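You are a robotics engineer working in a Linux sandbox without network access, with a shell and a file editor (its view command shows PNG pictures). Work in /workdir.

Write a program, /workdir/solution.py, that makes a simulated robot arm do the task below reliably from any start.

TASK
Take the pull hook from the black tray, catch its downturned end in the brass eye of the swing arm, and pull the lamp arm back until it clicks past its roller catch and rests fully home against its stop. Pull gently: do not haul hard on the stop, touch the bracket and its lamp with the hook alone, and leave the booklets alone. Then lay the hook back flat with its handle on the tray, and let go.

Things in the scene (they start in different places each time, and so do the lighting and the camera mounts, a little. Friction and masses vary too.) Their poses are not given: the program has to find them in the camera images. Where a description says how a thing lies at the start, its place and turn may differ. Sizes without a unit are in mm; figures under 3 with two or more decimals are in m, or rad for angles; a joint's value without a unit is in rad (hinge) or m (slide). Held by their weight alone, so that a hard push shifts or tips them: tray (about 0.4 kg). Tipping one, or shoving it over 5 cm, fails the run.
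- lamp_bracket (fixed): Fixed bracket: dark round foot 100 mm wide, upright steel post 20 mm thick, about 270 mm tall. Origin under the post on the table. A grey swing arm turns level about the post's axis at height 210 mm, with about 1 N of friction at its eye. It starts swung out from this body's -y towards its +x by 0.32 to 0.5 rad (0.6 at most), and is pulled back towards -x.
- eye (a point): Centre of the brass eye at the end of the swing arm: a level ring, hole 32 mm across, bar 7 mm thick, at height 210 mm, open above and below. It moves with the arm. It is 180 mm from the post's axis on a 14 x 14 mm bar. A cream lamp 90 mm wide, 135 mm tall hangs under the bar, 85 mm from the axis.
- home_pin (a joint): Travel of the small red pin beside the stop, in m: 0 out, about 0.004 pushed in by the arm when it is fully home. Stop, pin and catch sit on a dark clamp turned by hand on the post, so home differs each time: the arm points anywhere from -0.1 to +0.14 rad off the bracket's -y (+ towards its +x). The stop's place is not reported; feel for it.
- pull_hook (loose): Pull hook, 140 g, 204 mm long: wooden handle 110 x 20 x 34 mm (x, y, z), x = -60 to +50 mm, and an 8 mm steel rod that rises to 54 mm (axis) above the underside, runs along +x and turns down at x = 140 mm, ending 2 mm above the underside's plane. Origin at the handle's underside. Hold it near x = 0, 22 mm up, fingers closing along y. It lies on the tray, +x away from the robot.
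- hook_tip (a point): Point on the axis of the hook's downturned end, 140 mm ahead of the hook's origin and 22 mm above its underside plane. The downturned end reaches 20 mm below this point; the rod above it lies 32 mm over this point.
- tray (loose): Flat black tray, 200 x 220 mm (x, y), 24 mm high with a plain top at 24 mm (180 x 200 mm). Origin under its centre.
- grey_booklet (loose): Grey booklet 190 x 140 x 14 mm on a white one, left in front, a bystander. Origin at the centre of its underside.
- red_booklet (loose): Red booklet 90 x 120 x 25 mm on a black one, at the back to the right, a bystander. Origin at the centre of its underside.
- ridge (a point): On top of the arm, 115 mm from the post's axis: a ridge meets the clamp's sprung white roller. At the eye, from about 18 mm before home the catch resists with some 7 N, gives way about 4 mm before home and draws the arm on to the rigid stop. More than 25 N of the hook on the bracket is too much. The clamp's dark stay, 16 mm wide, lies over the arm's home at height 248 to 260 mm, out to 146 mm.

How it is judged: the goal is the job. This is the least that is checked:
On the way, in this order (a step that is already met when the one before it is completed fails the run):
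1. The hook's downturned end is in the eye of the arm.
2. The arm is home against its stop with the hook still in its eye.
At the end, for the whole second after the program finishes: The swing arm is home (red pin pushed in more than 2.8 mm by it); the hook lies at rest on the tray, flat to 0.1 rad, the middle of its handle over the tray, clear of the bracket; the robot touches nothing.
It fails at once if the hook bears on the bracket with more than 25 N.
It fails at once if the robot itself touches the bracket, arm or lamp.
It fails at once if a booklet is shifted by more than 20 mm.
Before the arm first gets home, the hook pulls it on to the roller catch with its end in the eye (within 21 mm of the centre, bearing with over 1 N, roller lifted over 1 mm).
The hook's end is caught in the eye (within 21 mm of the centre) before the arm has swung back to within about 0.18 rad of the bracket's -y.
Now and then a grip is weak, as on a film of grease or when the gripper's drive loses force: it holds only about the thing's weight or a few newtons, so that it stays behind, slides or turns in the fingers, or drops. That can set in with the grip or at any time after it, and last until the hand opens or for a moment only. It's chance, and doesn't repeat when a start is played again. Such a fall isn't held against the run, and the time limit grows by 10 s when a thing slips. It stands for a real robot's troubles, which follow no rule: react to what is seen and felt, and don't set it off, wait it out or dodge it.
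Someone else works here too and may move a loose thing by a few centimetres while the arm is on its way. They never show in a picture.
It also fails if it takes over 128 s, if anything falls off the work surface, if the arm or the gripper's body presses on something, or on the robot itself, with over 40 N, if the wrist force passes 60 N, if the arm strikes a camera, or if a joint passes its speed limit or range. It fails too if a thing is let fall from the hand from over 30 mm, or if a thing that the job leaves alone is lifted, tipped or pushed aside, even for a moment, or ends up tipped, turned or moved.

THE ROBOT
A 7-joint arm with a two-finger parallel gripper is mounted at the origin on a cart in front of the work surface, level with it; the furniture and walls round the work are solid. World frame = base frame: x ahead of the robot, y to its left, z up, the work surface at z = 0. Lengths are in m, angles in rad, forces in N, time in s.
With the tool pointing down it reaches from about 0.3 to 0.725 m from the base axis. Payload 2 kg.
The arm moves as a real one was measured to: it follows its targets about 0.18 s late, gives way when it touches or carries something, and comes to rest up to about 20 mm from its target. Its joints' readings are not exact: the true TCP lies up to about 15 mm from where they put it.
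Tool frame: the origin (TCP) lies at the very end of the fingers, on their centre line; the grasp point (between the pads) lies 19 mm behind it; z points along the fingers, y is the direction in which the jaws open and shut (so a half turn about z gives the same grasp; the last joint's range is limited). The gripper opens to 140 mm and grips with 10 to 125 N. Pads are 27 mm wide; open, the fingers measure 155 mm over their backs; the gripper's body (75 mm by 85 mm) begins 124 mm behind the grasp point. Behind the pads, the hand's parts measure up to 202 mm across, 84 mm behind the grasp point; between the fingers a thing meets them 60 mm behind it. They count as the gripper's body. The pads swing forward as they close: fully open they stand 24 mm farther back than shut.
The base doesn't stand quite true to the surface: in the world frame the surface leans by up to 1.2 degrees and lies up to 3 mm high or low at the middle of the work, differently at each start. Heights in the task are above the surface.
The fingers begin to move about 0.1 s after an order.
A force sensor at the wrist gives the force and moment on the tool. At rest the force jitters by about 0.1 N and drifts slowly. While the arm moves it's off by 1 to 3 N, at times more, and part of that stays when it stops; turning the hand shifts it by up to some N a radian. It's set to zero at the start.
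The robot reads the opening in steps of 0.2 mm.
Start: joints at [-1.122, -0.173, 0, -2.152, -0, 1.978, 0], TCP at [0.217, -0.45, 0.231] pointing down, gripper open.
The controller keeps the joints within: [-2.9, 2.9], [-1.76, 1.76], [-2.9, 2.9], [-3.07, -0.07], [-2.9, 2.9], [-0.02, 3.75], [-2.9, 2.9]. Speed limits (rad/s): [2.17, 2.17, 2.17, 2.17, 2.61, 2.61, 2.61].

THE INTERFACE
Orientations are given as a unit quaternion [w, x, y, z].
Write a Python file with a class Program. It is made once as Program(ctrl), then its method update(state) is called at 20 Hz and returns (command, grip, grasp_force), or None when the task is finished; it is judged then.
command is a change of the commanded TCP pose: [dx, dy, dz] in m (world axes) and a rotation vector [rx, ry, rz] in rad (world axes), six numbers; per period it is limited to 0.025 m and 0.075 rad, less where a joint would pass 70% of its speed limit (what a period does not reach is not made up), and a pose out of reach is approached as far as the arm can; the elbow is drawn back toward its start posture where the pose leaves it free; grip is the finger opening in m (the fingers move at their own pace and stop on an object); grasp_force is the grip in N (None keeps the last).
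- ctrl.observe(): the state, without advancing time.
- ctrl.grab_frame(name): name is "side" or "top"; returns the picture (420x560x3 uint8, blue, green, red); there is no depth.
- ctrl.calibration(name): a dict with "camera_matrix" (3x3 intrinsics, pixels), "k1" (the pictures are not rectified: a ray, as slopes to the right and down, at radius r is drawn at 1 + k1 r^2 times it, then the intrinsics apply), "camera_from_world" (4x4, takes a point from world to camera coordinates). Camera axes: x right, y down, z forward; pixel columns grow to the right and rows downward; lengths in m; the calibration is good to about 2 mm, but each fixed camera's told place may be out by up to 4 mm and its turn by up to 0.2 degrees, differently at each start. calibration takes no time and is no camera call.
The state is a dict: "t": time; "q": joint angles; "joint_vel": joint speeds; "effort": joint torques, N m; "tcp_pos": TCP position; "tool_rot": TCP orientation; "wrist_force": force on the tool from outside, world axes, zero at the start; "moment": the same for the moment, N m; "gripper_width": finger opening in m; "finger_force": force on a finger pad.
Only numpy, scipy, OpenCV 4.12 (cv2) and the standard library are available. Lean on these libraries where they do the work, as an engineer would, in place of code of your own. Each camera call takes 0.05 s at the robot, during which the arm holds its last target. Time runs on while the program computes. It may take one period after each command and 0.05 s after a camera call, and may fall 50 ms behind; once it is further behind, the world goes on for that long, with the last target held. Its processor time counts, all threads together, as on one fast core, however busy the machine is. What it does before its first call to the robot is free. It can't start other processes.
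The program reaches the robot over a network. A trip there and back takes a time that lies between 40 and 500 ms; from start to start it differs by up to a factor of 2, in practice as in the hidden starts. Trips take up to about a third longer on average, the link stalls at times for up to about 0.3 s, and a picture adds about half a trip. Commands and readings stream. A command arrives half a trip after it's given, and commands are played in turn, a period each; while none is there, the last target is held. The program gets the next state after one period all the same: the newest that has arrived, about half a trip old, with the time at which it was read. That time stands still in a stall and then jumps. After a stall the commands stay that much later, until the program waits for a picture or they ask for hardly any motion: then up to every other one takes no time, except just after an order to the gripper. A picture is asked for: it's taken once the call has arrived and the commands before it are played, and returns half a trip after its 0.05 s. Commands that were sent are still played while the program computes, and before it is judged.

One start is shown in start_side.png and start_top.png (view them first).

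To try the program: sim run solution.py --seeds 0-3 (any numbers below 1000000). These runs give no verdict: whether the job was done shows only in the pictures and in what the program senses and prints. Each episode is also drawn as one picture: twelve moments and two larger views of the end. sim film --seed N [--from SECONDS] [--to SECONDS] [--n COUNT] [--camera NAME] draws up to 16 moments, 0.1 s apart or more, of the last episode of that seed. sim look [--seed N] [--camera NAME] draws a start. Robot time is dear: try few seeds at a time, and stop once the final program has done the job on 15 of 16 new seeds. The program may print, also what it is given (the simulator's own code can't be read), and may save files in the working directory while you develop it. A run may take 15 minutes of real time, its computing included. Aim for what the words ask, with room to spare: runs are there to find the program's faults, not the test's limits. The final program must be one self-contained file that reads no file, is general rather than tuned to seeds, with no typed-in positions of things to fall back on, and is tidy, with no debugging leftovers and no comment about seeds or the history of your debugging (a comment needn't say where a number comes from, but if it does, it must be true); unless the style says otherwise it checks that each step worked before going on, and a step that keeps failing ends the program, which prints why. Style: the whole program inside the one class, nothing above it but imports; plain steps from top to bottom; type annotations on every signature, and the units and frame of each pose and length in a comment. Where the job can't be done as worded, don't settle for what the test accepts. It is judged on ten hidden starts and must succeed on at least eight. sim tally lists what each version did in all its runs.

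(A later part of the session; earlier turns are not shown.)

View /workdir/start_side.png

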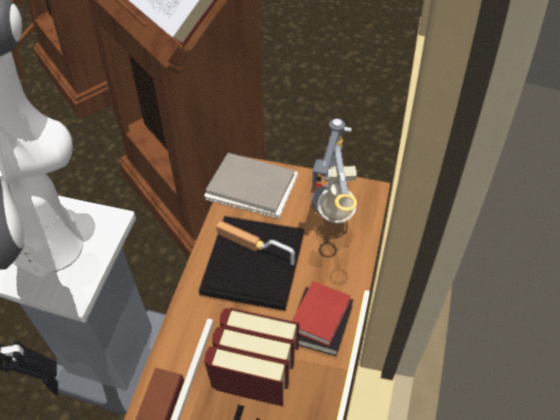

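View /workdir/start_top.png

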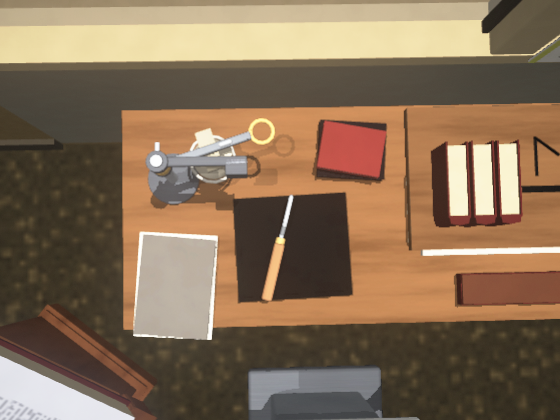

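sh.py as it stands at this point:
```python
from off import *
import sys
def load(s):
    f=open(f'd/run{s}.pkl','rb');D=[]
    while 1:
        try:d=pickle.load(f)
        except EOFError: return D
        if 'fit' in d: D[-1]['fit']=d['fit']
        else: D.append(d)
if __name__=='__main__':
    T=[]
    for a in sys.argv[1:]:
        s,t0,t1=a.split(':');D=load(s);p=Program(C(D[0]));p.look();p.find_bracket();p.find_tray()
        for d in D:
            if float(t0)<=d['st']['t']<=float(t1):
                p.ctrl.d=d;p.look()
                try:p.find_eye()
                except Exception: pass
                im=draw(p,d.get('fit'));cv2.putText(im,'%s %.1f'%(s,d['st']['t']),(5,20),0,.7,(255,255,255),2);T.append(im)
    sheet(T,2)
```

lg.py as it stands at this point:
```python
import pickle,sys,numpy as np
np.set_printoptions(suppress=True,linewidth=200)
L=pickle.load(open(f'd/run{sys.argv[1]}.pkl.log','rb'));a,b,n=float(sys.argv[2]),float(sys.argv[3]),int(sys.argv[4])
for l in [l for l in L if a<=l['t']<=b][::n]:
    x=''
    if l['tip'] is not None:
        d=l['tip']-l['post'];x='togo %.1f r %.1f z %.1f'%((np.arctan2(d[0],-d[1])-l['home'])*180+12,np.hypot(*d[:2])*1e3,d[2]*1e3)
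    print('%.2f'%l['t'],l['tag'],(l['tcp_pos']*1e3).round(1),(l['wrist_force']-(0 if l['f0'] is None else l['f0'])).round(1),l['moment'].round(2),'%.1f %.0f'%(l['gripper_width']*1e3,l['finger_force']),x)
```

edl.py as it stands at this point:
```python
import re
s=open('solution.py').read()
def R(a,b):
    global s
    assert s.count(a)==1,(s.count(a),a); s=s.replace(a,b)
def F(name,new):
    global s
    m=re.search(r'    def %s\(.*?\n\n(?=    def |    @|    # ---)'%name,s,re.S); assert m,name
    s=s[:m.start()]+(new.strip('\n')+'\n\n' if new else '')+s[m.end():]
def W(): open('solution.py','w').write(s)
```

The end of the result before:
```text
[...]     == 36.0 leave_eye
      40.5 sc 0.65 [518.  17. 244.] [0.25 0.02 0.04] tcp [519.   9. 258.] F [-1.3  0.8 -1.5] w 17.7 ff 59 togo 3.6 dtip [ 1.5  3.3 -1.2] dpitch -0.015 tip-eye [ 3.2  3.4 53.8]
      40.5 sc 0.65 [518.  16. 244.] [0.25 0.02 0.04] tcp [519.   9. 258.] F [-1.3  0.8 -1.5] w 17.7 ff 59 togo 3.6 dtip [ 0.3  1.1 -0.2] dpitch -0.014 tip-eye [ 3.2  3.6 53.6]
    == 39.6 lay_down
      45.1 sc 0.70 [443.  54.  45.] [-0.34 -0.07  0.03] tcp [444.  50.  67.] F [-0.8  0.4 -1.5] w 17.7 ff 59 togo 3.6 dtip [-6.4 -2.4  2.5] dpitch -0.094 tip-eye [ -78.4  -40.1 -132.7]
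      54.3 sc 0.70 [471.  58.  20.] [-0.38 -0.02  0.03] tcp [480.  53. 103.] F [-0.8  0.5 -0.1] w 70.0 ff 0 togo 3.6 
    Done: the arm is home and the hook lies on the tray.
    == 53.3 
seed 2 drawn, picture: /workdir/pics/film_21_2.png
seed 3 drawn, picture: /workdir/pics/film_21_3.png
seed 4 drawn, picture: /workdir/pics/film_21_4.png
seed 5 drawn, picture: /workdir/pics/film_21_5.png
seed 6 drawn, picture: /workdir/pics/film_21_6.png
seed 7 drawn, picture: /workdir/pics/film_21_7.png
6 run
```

```bash
cd /workdir; cat > zz.py <<'E'
from sh import *
T=[]
for a in sys.argv[1:]:
    s,t=a.split(':');D=load(s);p=Program(C(D[0]));p.look();p.find_bracket()
    d=min(D,key=lambda d:abs(d['st']['t']-float(t)));p.ctrl.d=d;p.look()
    h=d.get('fit',None if d['held'] is None else p.tcp()@d['held']);o=[]
    for n in ('top','side'):
        x0,y0=(p.project(n,p.apply(h,[.06,0,.02]))-[70,60]).astype(int);f=3.5
        im=cv2.resize(d[n][0][y0:y0+120,x0:x0+140],None,fx=f,fy=f,interpolation=2)
        for q in p.project(n,np.vstack([p.apply(h,np.vstack([p.ROD,p.FERRULE,p.HANDLE])),p.post+[0,0,.05]+np.outer([.3,.5,.8],p.arc(p.home)-p.post)])): cv2.circle(im,tuple(((q-[x0,y0]+.5)*f).astype(int)),2,(0,0,255),-1)
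        o.append(im)
    im=np.hstack(o);cv2.putText(im,a,(5,20),0,.7,(255,255,255),2);T.append(im)
sheet(T,2)
E
python3 zz.py 3:38 3:72.9 3:79.3 5:22.2 5:23.8 2:30.7 7:0 7:45.1; python3 lg.py 2 36 41 3; python3 lg.py 3 15 21 5; python3 lg.py 5 13.5 17 3
```

View /workdir/pics/z.png

```text
36.02 pull_home [505.9 108.9 199.2] [ 9.2  2.2 -0.9] [ 0.51 -2.67 -0.04] 17.7 59 togo 14.4 r 181.5 z 5.6
36.17 pull_home [505.8 109.  199.2] [ 9.3  1.9 -1.3] [ 0.5  -2.81 -0.07] 17.7 59 togo 14.3 r 181.5 z 5.6
36.33 pull_home [505.7 109.  199.2] [ 9.7  2.1 -1.2] [ 0.49 -2.98 -0.09] 17.7 59 togo 14.2 r 181.5 z 5.6
36.48 pull_home [505.3 109.  199. ] [ 9.7  1.6 -0.6] [ 0.48 -3.04 -0.11] 17.7 59 togo 13.7 r 181.4 z 5.3
36.63 pull_home [504.2 108.9 199. ] [ 9.4  1.5 -0.7] [ 0.42 -2.98 -0.11] 17.7 59 togo 12.6 r 181.4 z 5.3
36.77 pull_home [503.4 108.9 199.1] [ 9.7  1.7 -0.7] [ 0.42 -3.02 -0.11] 17.7 59 togo 11.8 r 181.3 z 5.4
36.93 pull_home [502.7 108.9 198.9] [ 9.2  1.6 -0. ] [ 0.36 -2.96 -0.14] 17.7 60 togo 11.1 r 181.3 z 5.1
37.08 pull_home [502.5 108.9 199.1] [10.4  1.6 -0.8] [ 0.41 -3.22 -0.15] 17.7 59 togo 11.0 r 181.3 z 5.3
37.23 pull_home [502.4 108.9 199. ] [10.6  1.7 -0.6] [ 0.37 -3.34 -0.16] 17.7 59 togo 10.9 r 181.2 z 5.2
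37.38 pull_home [501.6 108.9 198.6] [9.9 1.8 0.1] [ 0.36 -3.42 -0.2 ] 17.7 60 togo 10.1 r 181.2 z 4.7
37.53 pull_home [500.7 108.9 198.6] [9.9 1.3 0.2] [ 0.35 -3.42 -0.21] 17.7 60 togo 9.1 r 181.1 z 4.7
37.68 pull_home [499.2 108.9 198.9] [7.8 1.2 1. ] [ 0.31 -2.42 -0.13] 17.7 60 togo 7.7 r 181.1 z 5.0
37.83 pull_home [497.  108.8 198.5] [7.1 0.8 1.6] [ 0.2  -2.35 -0.12] 17.7 60 togo 5.4 r 181.0 z 4.3
37.97 pull_home [493.8 108.7 198.4] [5.1 1.  2.6] [ 0.17 -1.76 -0.09] 17.7 60 togo 2.3 r 181.0 z 3.7
38.12 pull_home [488.7 108.5 197.2] [12.   1.7 -1.3] [ 0.39 -3.68 -0.19] 17.7 59 togo -2.7 r 181.1 z 1.0
38.27 pull_home [488.8 108.5 197.2] [12.   1.7 -1.2] [ 0.39 -3.77 -0.21] 17.7 59 togo -2.7 r 181.1 z 1.0
38.42 pull_home [488.8 108.5 197.2] [12.1  1.5 -1. ] [ 0.37 -3.74 -0.22] 17.7 59 togo -2.7 r 181.1 z 1.0
38.58 pull_home [488.8 108.5 197.2] [12.   1.5 -1.1] [ 0.38 -3.73 -0.22] 17.7 59 togo -2.7 r 181.1 z 1.0
38.73 pull_home [489.  108.5 197.1] [ 8.9  1.  -0.2] [ 0.11 -2.92 -0.23] 17.7 59 togo -2.4 r 181.1 z 0.9
38.88 pull_home [489.4 108.6 196.4] [4.8 0.4 1.5] [ 0.11 -1.66 -0.1 ] 17.7 60 togo -2.0 r 181.0 z 0.1
39.02 pull_home [489.5 108.6 195.5] [3.5 0.3 1.4] [ 0.05 -1.19 -0.08] 17.7 60 togo -1.8 r 181.0 z -1.6
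39.18 pull_home/rest [489.6 108.3 193.8] [1.4 0.7 0.8] [ 0.01 -0.55 -0.03] 17.7 60 togo -1.6 r 181.2 z -5.0
39.33 pull_home/rest [489.7 107.7 191.5] [ 0.  -0.2  0.1] [-0.04 -0.07  0.  ] 17.7 60 togo -1.4 r 181.6 z -9.1
39.48 pull_home/rest [492.5 107.5 189.8] [-0.1  0.1  0.3] [-0.04 -0.07 -0.01] 17.7 60 togo 1.4 r 181.6 z -11.9
39.63 pull_home/rest [498.4 107.7 189.7] [0.4 0.  0.1] [-0.05 -0.12  0.  ] 17.7 60 togo 7.3 r 181.4 z -12.1
39.77 pull_home/rest [503.7 107.9 189.9] [0.7 0.3 0.5] [-0.05 -0.15  0.  ] 17.7 60 togo 12.6 r 181.2 z -11.9
39.92 pull_home/rest [506.1 108.2 189.4] [0.1 0.2 0.3] [-0.05 -0.13 -0.01] 17.7 60 togo 15.0 r 181.1 z -12.5
15.01 pick_up/settle/move/rest [419.8  45.8  24.5] [-0.9 -0.2 -0.3] [-0.02  0.01 -0.01] 70.0 0 
15.28 pick_up/settle/move/rest [419.9  45.7  24.8] [-0.8  0.  -0.3] [-0.04 -0.   -0.01] 70.0 0 
15.53 pick_up/settle/move/rest [419.9  45.8  24.8] [-0.7  0.  -0.2] [-0.03  0.01  0.01] 70.0 0 
15.75 pick_up/settle/move/rest [419.   45.5  25.6] [-0.4 -0.1 -0.2] [-0.03 -0.02 -0.01] 70.0 0 
16.02 pick_up/work_fingers [419.3  45.5  27.3] [-0.9 -0.2 -0.2] [-0.03 -0.02 -0.02] 70.0 0 
16.27 pick_up/work_fingers [419.3  45.5  27.3] [-0.6 -0.  -0.2] [-0.04 -0.   -0.  ] 70.0 0 
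16.52 pick_up/work_fingers [419.2  45.5  27.3] [-0.6 -0.  -0.3] [-0.04 -0.01  0.  ] 61.0 0 
16.77 pick_up/work_fingers [419.2  45.5  27.3] [-0.5 -0.  -0.3] [-0.03 -0.    0.01] 40.4 0 
17.02 pick_up/work_fingers/rest [419.2  45.5  27.3] [-1.8 -0.6  5.4] [-0.09  0.33  0.13] 20.0 7 
17.27 pick_up/work_fingers/rest [418.8  45.5  27.9] [-0.5  0.  -1.9] [-0.02 -0.   -0.01] 17.7 59 
18.77 pick_up/move [418.7  45.4  27.9] [-0.7  0.3 -0.7] [-0.03 -0.01  0.  ] 19.6 9 togo -2.1 r 251.5 z -177.2
19.02 pick_up/move [418.7  45.4  27.9] [-0.6  0.4 -0.9] [-0.05 -0.    0.01] 19.6 9 togo -2.1 r 251.5 z -177.2
19.26 pick_up/move/rest [418.3  45.4  28.6] [-0.7  0.1 -1.2] [-0.02 -0.04 -0.  ] 19.6 9 togo -2.4 r 251.5 z -176.8
19.52 pick_up/move/rest [419.5  45.3  41.9] [-0.3 -0.5 -1. ] [-0.07 -0.01 -0.  ] 19.6 7 togo -1.5 r 251.5 z -164.1
19.77 pick_up/move/rest [421.4  45.4  56.4] [-0.5 -0.4 -0.2] [-0.07  0.02 -0.  ] 19.2 9 togo -0.2 r 251.3 z -148.5
20.02 pick_up/move/rest [424.9  46.7  63.9] [-0.8  0.4 -0.4] [-0.03  0.01 -0.01] 0.0 0 togo 2.2 r 249.6 z -139.6
13.50 pick_up/settle/move/rest [454.1  -8.9  30. ] [-0.8 -1.6  0.1] [-0.18  0.03  0.06] 70.0 0 
13.65 pick_up/work_fingers [454.3  -8.9  30.7] [-0.7 -1.5 -0.1] [-0.16  0.02  0.07] 70.0 0 
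13.80 pick_up/work_fingers [454.3  -8.9  30.6] [-0.8 -1.5 -0.2] [-0.17  0.03  0.07] 70.0 0 
13.95 pick_up/work_fingers [454.2  -9.   30.6] [-0.7 -1.6 -0.2] [-0.18  0.05  0.08] 66.5 0 
14.10 pick_up/work_fingers [454.2  -8.9  30.6] [-0.8 -1.4 -0.3] [-0.17  0.04  0.09] 54.2 0 
14.25 pick_up/work_fingers [454.2  -8.9  30.6] [-0.7 -1.7 -0.1] [-0.17  0.05  0.09] 41.8 0 
14.39 pick_up/work_fingers [454.2  -9.1  30.7] [-0.9 -1.7 -0.4] [-0.16  0.07  0.08] 29.9 0 
14.55 pick_up/work_fingers/rest [454.4  -9.4  31. ] [ 0.7 -1.3 -0.4] [-0.03 -0.25  0.05] 18.3 44 
14.70 pick_up/work_fingers/rest [453.6  -9.1  31.1] [-0.8 -1.6 -1.3] [-0.19  0.02  0.08] 17.7 60 
14.85 pick_up/work_fingers/rest [453.5  -9.   31. ] [-0.9 -1.5 -1.5] [-0.15  0.08  0.09] 19.0 29 
15.00 pick_up/move [453.4  -9.   31. ] [-0.8 -1.7 -1.2] [-0.16  0.05  0.06] 19.0 27 togo -48.7 r 199.4 z -173.8
16.13 pick_up/move [453.4  -9.   31. ] [-0.7 -1.5 -1.5] [-0.15  0.07  0.08] 19.0 27 togo -48.7 r 199.4 z -173.8
16.28 pick_up/move [453.4  -9.   31. ] [-0.9 -1.4 -1.1] [-0.17  0.05  0.07] 19.0 27 togo -48.8 r 199.4 z -173.8
16.43 pick_up/move [453.  -9.  31.] [-0.1 -1.7 -1.6] [-0.17 -0.05  0.08] 19.0 27 togo -49.1 r 199.6 z -173.9
16.58 pick_up/move/rest [449.4  -8.9  33.2] [-0.4 -1.1 -3.2] [-0.15  0.05  0.07] 19.0 27 togo -52.1 r 200.9 z -172.9
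16.73 pick_up/move/rest [446.6  -9.   41.9] [-0.6 -1.5 -1.9] [-0.18  0.03  0.07] 17.5 65 togo -54.3 r 202.0 z -165.3
16.88 pick_up/move/rest [446.4  -9.1  52.8] [-0.4 -1.5 -1.4] [-0.16 -0.01  0.08] 17.5 65 togo -54.5 r 202.2 z -154.4
```

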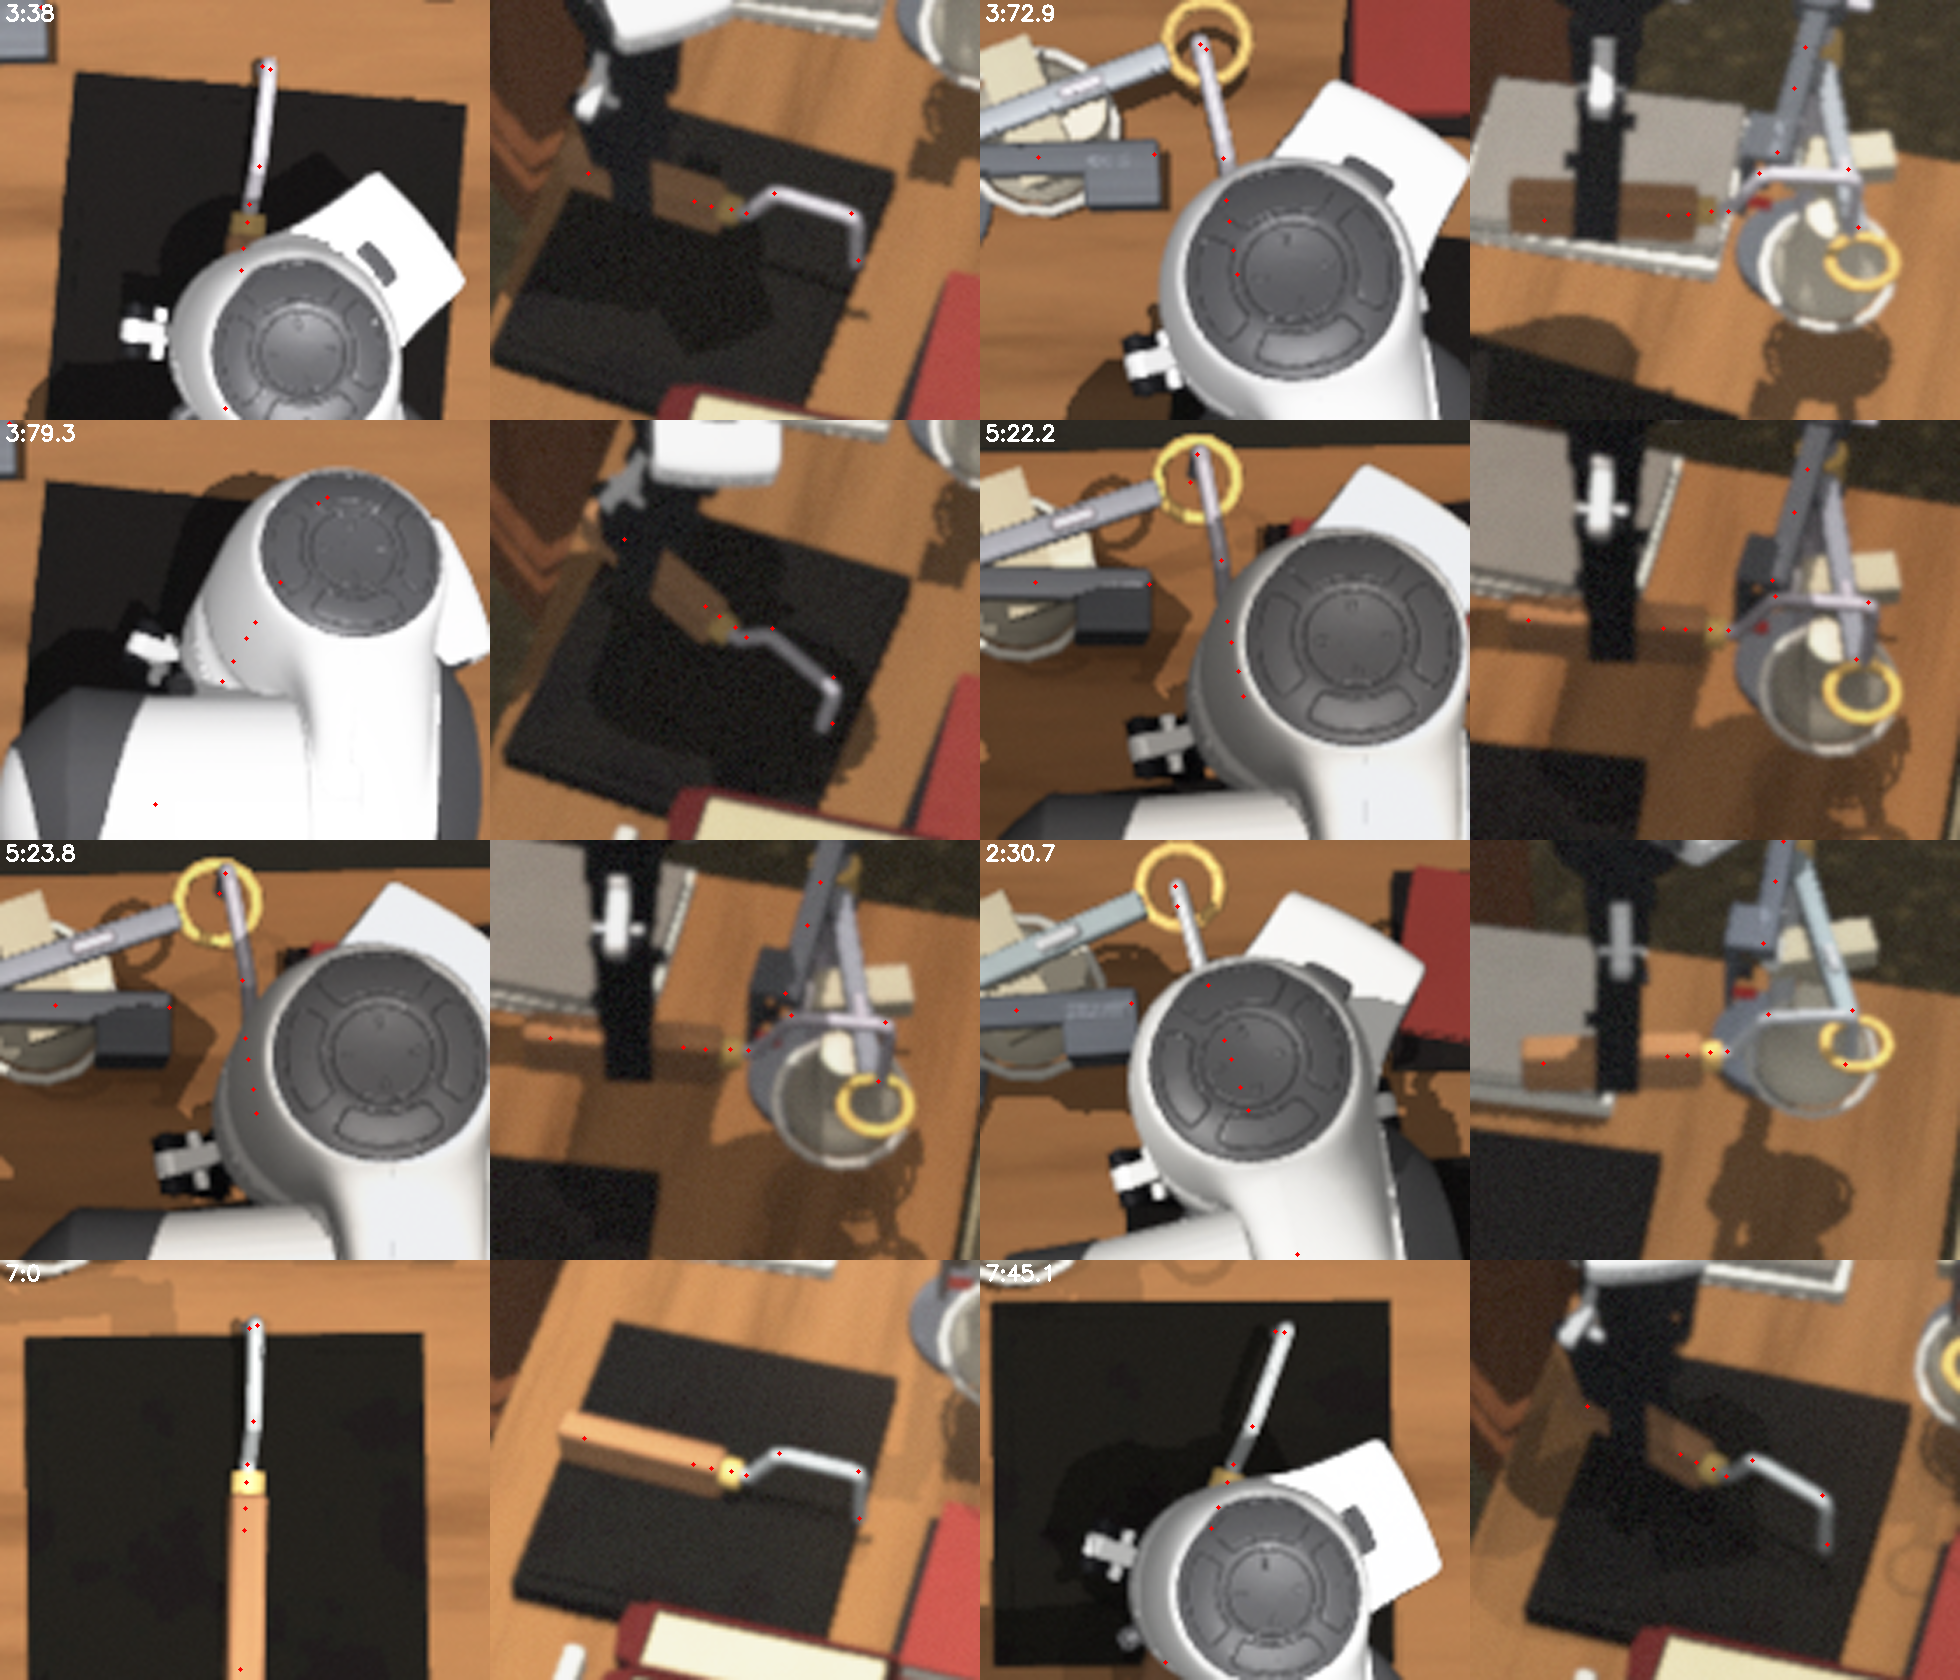

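```bash
cd /workdir; cat > ed.py <<'E'
from edl import *
R('''        poses = np.vstack(poses)
        return self.fit_hook(poses, np.zeros(len(poses)))
''','''        hook, score = self.fit_hook(np.vstack(poses), 0.2)
        if score < 0.45:
            raise self.Setback("the hook is not to be seen lying anywhere")
        return hook
''')
F('find_held_hook','''
    def find_held_hook(self) -> np.ndarray:
        """Pose of the hook in the fingers, where it can slide and turn only along the pads."""
        expected = self.tcp() @ self.held
        slides = np.mgrid[-0.024:0.05:0.006, -0.012:0.013:0.004, -0.024:0.017:0.008].reshape(3, -1).T  # m, hook frame

        def slid(pitch: float) -> np.ndarray:
            turned = expected @ self.pose(self.HOLD, pitch=pitch) @ self.pose(-self.HOLD)
            poses = np.tile(turned[:3], (len(slides), 1, 1))
            poses[:, :, 3] += slides @ expected[:3, :3].T
            return poses

        unturned, score = self.fit_hook(slid(0.0), 0.02)
        turned, turned_score = self.fit_hook(np.vstack([slid(pitch) for pitch in np.arange(-1.2, 1.7, 0.08)]), 0.1)
        if max(score, turned_score) < 0.3:
            raise self.Setback("the hook is not to be seen in the fingers")
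        if turned_score > score + 0.05:
            return turned
        # The hand tells the attitude better than the pictures do, so only the tip's place is taken over.
        return self.pose(self.apply(unturned, self.TIP) - self.apply(expected, self.TIP)) @ expected
''')
F('fit_hook','''
    def fit_hook(self, poses: np.ndarray, pitch_span: float) -> tuple[np.ndarray, float]:
        """Refines the best of many poses of the hook (3x4 each), its pitch by up to pitch_span (rad).

        Returns the pose and its score.
        """
        maps = {name: (cv2.GaussianBlur(self.steel(picture), (0, 0), 0.8),
                       cv2.GaussianBlur(self.loose_brass(name), (0, 0), 1.8),
                       cv2.GaussianBlur(self.wood(picture), (0, 0), 1.0),
                       cv2.GaussianBlur(picture[..., 2] - picture[..., 0], (0, 0), 0.7))
                for name, picture in self.pictures.items()}
        batches = np.array_split(poses, 1 + len(poses) // 500)
        start = poses[np.concatenate([self.hook_score(maps, batch) for batch in batches]).argmax()]
        pivot = self.ROD.mean(axis=0)  # m, hook frame
        span = np.array([0.010, 0.006, 0.010, 0.03, pitch_span, 0.12])  # m, then rad, both in hook axes

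        def varied(shares: np.ndarray) -> np.ndarray:
            change = shares.T.reshape(-1, 6) * span
            turns = start[:, :3] @ Rotation.from_rotvec(change[:, 3:]).as_matrix()
            return np.dstack([turns, self.apply(start, pivot + change[:, :3]) - turns @ pivot])

        fit = optimize.differential_evolution(
            lambda shares: -self.hook_score(maps, varied(shares)), [(-1, 1)] * 6, x0=np.zeros(6), popsize=10,
            maxiter=50, tol=0.001, polish=False, vectorized=True, updating="deferred", rng=0)
        return np.vstack([varied(fit.x)[0], [0, 0, 0, 1]]), -fit.fun
''')
F('hook_score','''
    def hook_score(self, maps: dict, poses: np.ndarray) -> np.ndarray:
        """For each pose (3x4), how well (up to 1) the pictures show the rod, the ferrule and the handle."""
        marks = np.vstack([self.ROD, self.FERRULE, self.HANDLE])
        marks = marks @ poses[:, :, :3].transpose(0, 2, 1) + poses[:, None, :, 3]
        score = 0
        for name, (steel, brass, wood, warmth) in maps.items():
            rod, ferrule, handle = np.split(self.project(name, marks).astype(np.float32), [4, 5], axis=1)
            # From above, the downturned end hides under the rod.
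            weights = [0.25, 0.6, 0.0, 0.15] if name == "top" else [0.25, 0.4, 0.28, 0.07]
            score += 0.29 * self.rod_contrasts(steel, rod) @ weights
            score += 0.08 * np.tanh(self.read(brass, ferrule)[:, 0] / 40)
            score += 0.13 * self.handle_contrast(wood, warmth, handle)
        return score

    def rod_contrasts(self, steel: np.ndarray, corners: np.ndarray) -> np.ndarray:
        """How the rod's three parts and its far end stand out, given the pixels of ROD for each pose."""
        runs = np.diff(corners, axis=1)[:, :, None]
        axis = corners[:, :-1, None] + np.linspace(0.06, 0.94, 7, dtype=np.float32)[:, None] * runs
        aside = 4.5 * self.normal(runs)  # pixels: just clear of the rod
        left, rod, right = (self.read(steel, (axis + side * aside).reshape(len(axis), -1, 2)) for side in (-1, 0, 1))
        ridge = np.tanh((rod - 0.75 * np.maximum(left, right) - 0.25 * np.minimum(left, right)) / 50)
        on, beyond = self.read(steel, corners[:, 2:3] + runs[:, 1] * [[0.02], [0.14]]).T
        return np.column_stack([ridge.reshape(len(axis), 3, -1).mean(axis=2), np.tanh((on - beyond) / 70)])

    def handle_contrast(self, wood: np.ndarray, warmth: np.ndarray, marks: np.ndarray) -> np.ndarray:
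        """How the handle stands out as a wooden strip, given the pixels of HANDLE for each pose."""
        rear, run, section = marks[:, :1], marks[:, 1:2] - marks[:, :1], marks[:, 2:] - marks[:, :1]
        across = self.normal(run)
        half_width = np.abs((section * across).sum(axis=-1)).sum(axis=-1)[:, None, None]  # pixels
        axis = rear + np.float32([[0.06], [0.14], [0.22], [0.78], [0.86], [0.94]]) * run  # clear of the pads
        inside, outside = (np.hstack([self.read(warmth, axis + side * (half_width + margin) * across)
                                      for side in (-1, 1)]) for margin in (-1.3, 1.3))
        return 0.3 * self.read(wood, axis).mean(axis=1) + 0.7 * np.tanh(np.abs(inside - outside) / 40).mean(axis=1)
''')
R("    HANDLE = np.array([[-0.045, 0, 0.02], [0.03, 0, 0.02], [0.042, 0, 0.02]])  # clear of the pads\n","")
R("[0.140, 0, 0.003]])\n","""[0.140, 0, 0.003]])
    # The rear and front ends of the handle's axis, then the side and the top of its rear face.
    HANDLE = np.array([[-0.06, 0, 0.017], [0.05, 0, 0.017], [-0.06, 0.0095, 0.017], [-0.06, 0, 0.033]])
""")
R("0.056, 0.0, 0.022","0.056, 0.0, 0.021")
R('''    @staticmethod
    def steel(''','''    @staticmethod
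    def normal(runs: np.ndarray) -> np.ndarray:
        """Unit vectors at right angles to vectors in the picture."""
        return runs[..., ::-1] * np.float32([1, -1]) / (np.linalg.norm(runs, axis=-1, keepdims=True) + 1e-6)

    @staticmethod
    def steel(''')
R('''        edge = np.tanh((outside - inside)[..., 2] / 80)
        self.home = swings[np.argmax(grey.mean(axis=1) * edge.mean(axis=1))]''','''        edge = (np.tanh(np.linalg.norm(outside - middle, axis=-1) / 80)
                - np.tanh(np.linalg.norm(inside - middle, axis=-1) / 80))
        self.home = swings[np.argmax(grey.mean(axis=1) * edge.mean(axis=1))]''')
R("(-0.003, 0.0065, 0.0095)","(0.002, 0.006, 0.0095)")
W()
E
python3 ed.py
cat > ev.py <<'E'
from sh import *
for s in sys.argv[1:]:
    D=load(s);p=Program(C(D[0]));p.look();p.find_bracket();o=p.fit_hook;S=[]
    def fh(*a): r=o(*a);S.append(r);return r
    p.fit_hook=fh;print('seed',s)
    for i,d in enumerate(D):
        p.ctrl.d=d;p.look();p.find_eye();S.clear();t=time.process_time();x=''
        try:
          if d['held'] is None:
            h=p.find_lying_hook();x=h[:3,3].round(3),p.angles(h).round(2)
            if i+1<len(D) and D[i+1]['held'] is not None: p.held=np.linalg.inv(p.tcp())@p.pose(h[:3,3],p.angles(h)[0]);p.locate_held()
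          else:
            a=p.tip();e=p.tcp()@p.held;p.locate_held();x='dtip',((p.tip()-a)*1e3).round(1),'dp %.2f'%p.angles(np.linalg.inv(e)@S[1][0])[1],((p.tip()-p.eye)*1e3).round(1)
        except Program.Setback as e: x=[e]
        print('  %.1f'%d['st']['t'],d['tag'],*['%.2f'%r[1] for r in S],*x,'togo %.1f'%((p.swing_of(p.eye)-p.home)*180),'cpu %.2f'%(time.process_time()-t))
E
python3 ev.py 0 1 2 3 4 5 6 7
```

```text
seed 0
  0.8  0.93 [0.446 0.034 0.022] [-0.19 -0.    0.02] togo 63.4 cpu 0.41
  6.6 pick_up 0.78 [0.446 0.033 0.021] [-0.18 -0.01  0.03] togo 63.4 cpu 0.39
  12.4 pick_up 0.74 [0.447 0.035 0.022] [-0.19 -0.    0.03] togo 63.4 cpu 0.36
  16.8 pick_up 0.78 0.78 0.78 [0.449 0.04  0.019] [-0.21 -0.03  0.03] togo 63.4 cpu 0.60
  19.0 pick_up 0.78 0.78 dtip [-0.3  1.2 -1.7] dp -0.02 [-108.3 -126.6 -142. ] togo 63.4 cpu 0.37
  24.0 catch_eye 0.54 0.54 dtip [5.2 4.6 1.1] dp -0.04 [-1.5  0.7 42.1] togo 63.4 cpu 0.42
  27.7 catch_eye 0.56 0.57 dtip [-1.9 -0.3  2. ] dp -0.10 [-3.4 -0.5 -2.2] togo 63.4 cpu 0.37
  38.9 pull_home 0.66 0.66 dtip [ 2.8 -1.9 -0.4] dp -0.02 [-12.    0.7  -3.1] togo 0.4 cpu 0.37
  47.5 leave_eye 0.69 0.69 dtip [-2.2  1.  -0.7] dp -0.02 [ 0.5  3.5 57.2] togo 0.7 cpu 0.39
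  51.9 lay_down 0.75 0.75 dtip [-6.5 -2.6 -0.4] dp -0.01 [ -80.2 -108.4 -136.4] togo 0.7 cpu 0.33
  59.6 lay_down 0.74 [0.443 0.079 0.022] [-0.47 -0.01  0.03] togo 0.7 cpu 0.33
seed 1
  0.6  0.91 [0.468 0.043 0.028] [ 0.07  0.01 -0.02] togo 70.6 cpu 0.28
  6.3 pick_up 0.77 [0.469 0.044 0.024] [ 0.06 -0.02 -0.01] togo 70.6 cpu 0.34
  11.9 pick_up 0.74 [0.469 0.045 0.025] [ 0.06 -0.01 -0.  ] togo 70.6 cpu 0.37
  15.8 pick_up 0.75 0.75 0.75 [0.467 0.055 0.025] [ 0.03 -0.01  0.01] togo 70.6 cpu 0.73
  17.8 pick_up 0.74 0.74 dtip [ 0.5 -0.1  0.4] dp -0.02 [ -73.2 -104.2 -135.8] togo 70.6 cpu 0.40
  22.6 catch_eye 0.55 0.55 dtip [ 1.8  4.2 -2. ] dp -0.01 [-7.1  4.2 41.6] togo 70.6 cpu 0.39
  24.1 catch_eye 0.55 0.55 dtip [ 1.1 -0.6  1.4] dp -0.04 [-1.5  0.8 42.4] togo 70.6 cpu 0.36
  27.3 catch_eye 0.58 0.58 dtip [-1.   0.4 -0.4] dp -0.01 [-2.9  1.2  0.4] togo 70.6 cpu 0.38
  38.7 pull_home 0.63 0.63 dtip [ 1.3 -1.6  1.1] dp -0.02 [-12.4  -1.9   1.7] togo 2.5 cpu 0.37
  45.3 leave_eye 0.62 0.62 dtip [-0.7  1.7 -0.9] dp -0.03 [ 3.7  3.4 48.4] togo 2.9 cpu 0.38
  49.8 lay_down 0.70 0.70 dtip [-11.6  -2.4   0.5] dp 0.00 [ -52.2 -182.6 -135.1] togo 2.9 cpu 0.32
  57.2 lay_down 0.67 [0.468 0.048 0.027] [-0.63  0.01 -0.01] togo 2.9 cpu 0.33
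  58.5 rest 0.67 [0.468 0.048 0.026] [-0.64  0.   -0.01] togo 2.9 cpu 0.35
seed 2
  1.0  0.91 [0.443 0.078 0.018] [ 0.13 -0.03  0.02] togo 66.6 cpu 0.35
  7.3 pick_up 0.77 [0.444 0.079 0.016] [ 0.12 -0.04  0.02] togo 66.6 cpu 0.27
  13.4 pick_up 0.73 [0.445 0.082 0.014] [ 0.1  -0.06  0.03] togo 66.6 cpu 0.34
  19.0 pick_up 0.76 0.76 0.76 [0.443 0.087 0.016] [ 0.08 -0.04  0.02] togo 66.6 cpu 0.64
  21.7 pick_up 0.75 0.75 dtip [0.3 0.2 0.6] dp -0.07 [-122.9  -68.4 -139.7] togo 66.6 cpu 0.31
  26.6 catch_eye 0.43 0.43 dtip [2.2 4.  2.9] dp -0.06 [ 1.   4.8 44.5] togo 67.0 cpu 0.37
  30.7 catch_eye 0.44 0.45 dtip [-2.  -0.7  0.2] dp -0.06 [-5.   0.9 -4.8] togo 67.0 cpu 0.34
  41.2 pull_home 0.54 0.54 dtip [ 0.5 -0.1 -2.6] dp -0.02 [  3.7  -1.4 -14.9] togo 2.9 cpu 0.32
  45.0 leave_eye 0.53 0.53 dtip [0.8 0.3 0.8] dp -0.03 [ 1.6  0.  55.4] togo 3.2 cpu 0.34
  49.6 lay_down 0.68 0.69 dtip [-5.6 -1.7 -2.1] dp -0.03 [ -81.2  -92.9 -138.3] togo 2.9 cpu 0.31
  58.4 lay_down 0.68 [0.444 0.102 0.021] [-0.31  0.01  0.03] togo 2.9 cpu 0.33
seed 3
  0.9  0.91 [0.42  0.045 0.019] [-0.03 -0.02  0.  ] togo 63.0 cpu 0.39
  6.9 pick_up 0.68 [0.421 0.045 0.017] [-0.02 -0.04  0.03] togo 63.0 cpu 0.35
  13.1 pick_up 0.66 [0.422 0.046 0.017] [-0.03 -0.04  0.02] togo 63.0 cpu 0.40
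  18.4 pick_up 0.68 0.68 0.68 [0.423 0.046 0.016] [-0.06 -0.05  0.01] togo 63.0 cpu 0.74
  21.2 pick_up the hook is gone from the fingers togo 63.0 cpu 0.02
  22.8 rest 0.68 [0.425 0.045 0.014] [-0.1  -0.07 -0.01] togo 63.0 cpu 0.39
  25.1 pick_up 0.65 [0.423 0.043 0.017] [-0.06 -0.05  0.03] togo 63.0 cpu 0.38
  30.2 pick_up 0.65 [0.424 0.044 0.018] [-0.08 -0.03  0.02] togo 63.0 cpu 0.33
  35.6 pick_up 0.67 0.67 0.67 [0.425 0.046 0.017] [-0.13 -0.04  0.03] togo 63.0 cpu 0.71
  38.0 pick_up 0.66 0.67 dtip [0.5 0.7 0.8] dp -0.03 [ -76.3  -91.6 -136. ] togo 63.0 cpu 0.37
  39.7 rest 0.67 0.67 dtip [-0.2  0.3 -1.4] dp -0.05 [ -76.5  -91.3 -137.5] togo 63.0 cpu 0.39
  43.4 lay_down 0.61 0.61 dtip [-0.6 -2.9  1.2] dp -0.03 [ -93.7 -142.  -140.7] togo 63.0 cpu 0.40
  51.7 lay_down 0.64 [0.435 0.047 0.016] [-0.49 -0.04  0.01] togo 63.0 cpu 0.46
  54.0 pick_up 0.65 [0.438 0.048 0.014] [-0.51 -0.07  0.  ] togo 63.0 cpu 0.40
  59.5 pick_up 0.65 [0.437 0.048 0.018] [-0.5  -0.03  0.02] togo 63.0 cpu 0.44
  64.9 pick_up 0.63 0.63 0.63 [0.435 0.043 0.018] [-0.5  -0.04  0.01] togo 63.0 cpu 0.79
  67.4 pick_up 0.63 0.63 dtip [0.3 0.6 0.3] dp -0.03 [ -83.2 -144.4 -137.6] togo 63.0 cpu 0.31
  72.9 catch_eye 0.45 0.47 dtip [-0.2  7.8  0.1] dp -0.12 [-10.8   4.1  36.5] togo 63.0 cpu 0.37
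  74.5 rest 0.46 0.47 dtip [ 0.2 -0.4  0.4] dp -0.10 [-10.6   3.9  36.9] togo 63.0 cpu 0.39
  79.3 lay_down 0.30 0.30 the hook is not to be seen in the fingers togo 63.0 cpu 0.43
  80.9 rest 0.30 0.30 dtip [ -1.3 -11.8  13.5] dp -0.07 [ -88.  -147.9 -127.7] togo 63.0 cpu 0.42
seed 4
  0.6  0.86 [0.463 0.061 0.024] [ 0.18 -0.01  0.02] togo 81.7 cpu 0.28
  8.3 pick_up 0.75 [0.464 0.062 0.022] [ 0.17 -0.02  0.01] togo 81.4 cpu 0.29
  12.4 pick_up 0.73 [0.464 0.063 0.022] [ 0.17 -0.03  0.02] togo 81.7 cpu 0.34
  17.2 pick_up 0.75 0.75 0.75 [0.463 0.074 0.022] [ 0.09 -0.03  0.01] togo 81.4 cpu 0.72
  19.3 pick_up 0.75 0.75 dtip [ 0.4  0.  -0. ] dp -0.04 [ -95.2  -83.5 -134.5] togo 81.4 cpu 0.37
  23.9 catch_eye 0.48 0.48 dtip [2.1 4.6 1.6] dp -0.07 [-0.7  8.4 44. ] togo 81.7 cpu 0.39
  25.6 catch_eye 0.45 0.45 dtip [-0.5 -2.1 -2.5] dp -0.03 [-1.2  3.  33.6] togo 81.7 cpu 0.37
  28.5 catch_eye 0.50 0.50 dtip [-1.6  0.7  2. ] dp -0.02 [-4.7  0.6  1. ] togo 81.7 cpu 0.33
  38.5 pull_home 0.61 0.61 dtip [ 0.9 -0.6 -0.8] dp -0.04 [ -3.9  -5.7 -10.1] togo 1.8 cpu 0.34
  41.6 leave_eye 0.57 0.57 dtip [1.2 1.4 0.5] dp -0.05 [ 0.9  0.8 51.5] togo 2.2 cpu 0.35
  45.8 lay_down 0.71 0.71 dtip [-7.4 -6.3 -1. ] dp 0.00 [ -53.3 -145.9 -138.4] togo 1.8 cpu 0.36
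  53.6 lay_down 0.72 [0.458 0.062 0.025] [-0.38 -0.01  0.01] togo 1.8 cpu 0.40
seed 5
  0.6  0.91 [ 0.448 -0.011  0.021] [ 0.38 -0.01 -0.  ] togo 62.6 cpu 0.42
  6.7 pick_up 0.69 [ 0.449 -0.01   0.017] [ 0.36 -0.04 -0.02] togo 62.6 cpu 0.42
  11.7 pick_up 0.67 [ 0.45  -0.009  0.017] [ 0.36 -0.05  0.  ] togo 62.6 cpu 0.40
  15.8 pick_up 0.68 0.68 0.68 [ 0.447 -0.001  0.017] [ 0.31 -0.05 -0.02] togo 62.6 cpu 0.68
  17.9 pick_up 0.67 0.67 dtip [ 0.6 -0.2 -6.4] dp -0.01 [-135.7  -15.8 -147. ] togo 62.6 cpu 0.27
  22.2 catch_eye 0.41 0.41 dtip [-2.4  4.4 -1.6] dp 0.04 [-3.6  5.  40.8] togo 62.6 cpu 0.30
  23.8 catch_eye 0.39 0.36 dtip [ 2.  -2.1  0.2] dp 0.16 [ 1.1 -0.9 40. ] togo 62.6 cpu 0.32
  25.1 rest 0.39 0.39 dtip [ 0.7 -0.3  0.7] dp -0.01 [ 1.7 -1.2 40.7] togo 62.6 cpu 0.28
  26.4 rest 0.39 0.39 dtip [-0.2  0.1 -0.3] dp 0.00 [ 1.6 -1.2 40.4] togo 62.6 cpu 0.35
  27.7 rest 0.39 0.39 dtip [0.2 0.2 0.1] dp -0.00 [ 1.8 -1.  40.5] togo 62.6 cpu 0.39
  29.0 rest 0.39 0.39 dtip [-0.3  0.   0. ] dp -0.00 [ 1.5 -1.  40.5] togo 62.6 cpu 0.39
seed 6
  1.1  0.90 [0.437 0.065 0.027] [0.21 0.   0.01] togo 82.8 cpu 0.30
  7.4 pick_up 0.76 [0.438 0.068 0.022] [ 0.18 -0.04 -0.01] togo 82.8 cpu 0.28
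  13.8 pick_up 0.74 [0.44  0.069 0.022] [ 0.17 -0.05 -0.  ] togo 82.8 cpu 0.24
  19.7 pick_up 0.75 0.75 0.75 [0.439 0.072 0.022] [ 0.14 -0.04 -0.  ] togo 82.8 cpu 0.71
  22.5 pick_up 0.75 0.75 dtip [ 0.6 -0.4 -0.4] dp -0.01 [-137.3   30.7 -134.3] togo 82.8 cpu 0.24
  27.8 catch_eye 0.57 0.58 dtip [ 3.1  6.3 -1.2] dp -0.04 [ 1.  5. 41.] togo 82.8 cpu 0.25
  31.8 catch_eye 0.60 0.60 dtip [-2.   0.4  0. ] dp -0.04 [-3.7  0.9 -6.8] togo 82.8 cpu 0.33
  43.1 pull_home 0.69 0.69 dtip [ 1.2 -2.6  0.2] dp -0.03 [  3.3  -1.  -16. ] togo 1.8 cpu 0.36
  47.3 leave_eye 0.63 0.63 dtip [-0.1  1.1 -0. ] dp 0.00 [ 4.   1.3 59.5] togo 2.2 cpu 0.29
  52.1 lay_down 0.69 0.69 dtip [-6.1 -1.9  0.8] dp 0.02 [ -78.4  -71.9 -140.2] togo 1.8 cpu 0.23
  61.6 lay_down 0.72 [0.453 0.036 0.028] [-0.46  0.01  0.01] togo 1.8 cpu 0.39
seed 7
  0.8  0.91 [0.456 0.042 0.019] [-0.04 -0.03  0.01] togo 49.0 cpu 0.38
  6.7 pick_up 0.69 [0.456 0.043 0.018] [-0.05 -0.04  0.01] togo 49.0 cpu 0.28
  12.8 pick_up 0.66 [0.456 0.043 0.018] [-0.04 -0.02  0.03] togo 49.0 cpu 0.31
  17.3 pick_up 0.69 0.69 0.69 [0.458 0.048 0.017] [-0.09 -0.04  0.01] togo 49.0 cpu 0.58
  19.7 pick_up 0.67 0.67 dtip [-0.3 -0.3 -0.8] dp -0.06 [-109.6  -21.7 -141.4] togo 49.0 cpu 0.35
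  24.1 catch_eye 0.50 0.50 dtip [2.8 6.6 0.9] dp -0.06 [-0.7  3.4 40.2] togo 49.0 cpu 0.34
  27.7 catch_eye 0.53 0.54 dtip [-0.7  0.5  1.3] dp -0.08 [-2.8  1.4 -2.9] togo 49.0 cpu 0.38
  37.0 pull_home 0.61 0.61 dtip [-0.  -1.6 -1.7] dp -0.05 [ -1.2   1.2 -16.7] togo 0.7 cpu 0.33
  40.5 leave_eye 0.61 0.61 dtip [ 0.   0.8 -0.2] dp -0.03 [ 2.6  2.7 52.5] togo 1.1 cpu 0.31
  45.1 lay_down 0.64 0.64 dtip [-6.6 -3.1  0.4] dp -0.07 [ -78.8  -40.4 -135.9] togo 1.1 cpu 0.34
  54.3 lay_down 0.65 [0.469 0.059 0.019] [-0.39 -0.01  0.02] togo 1.1 cpu 0.33
```

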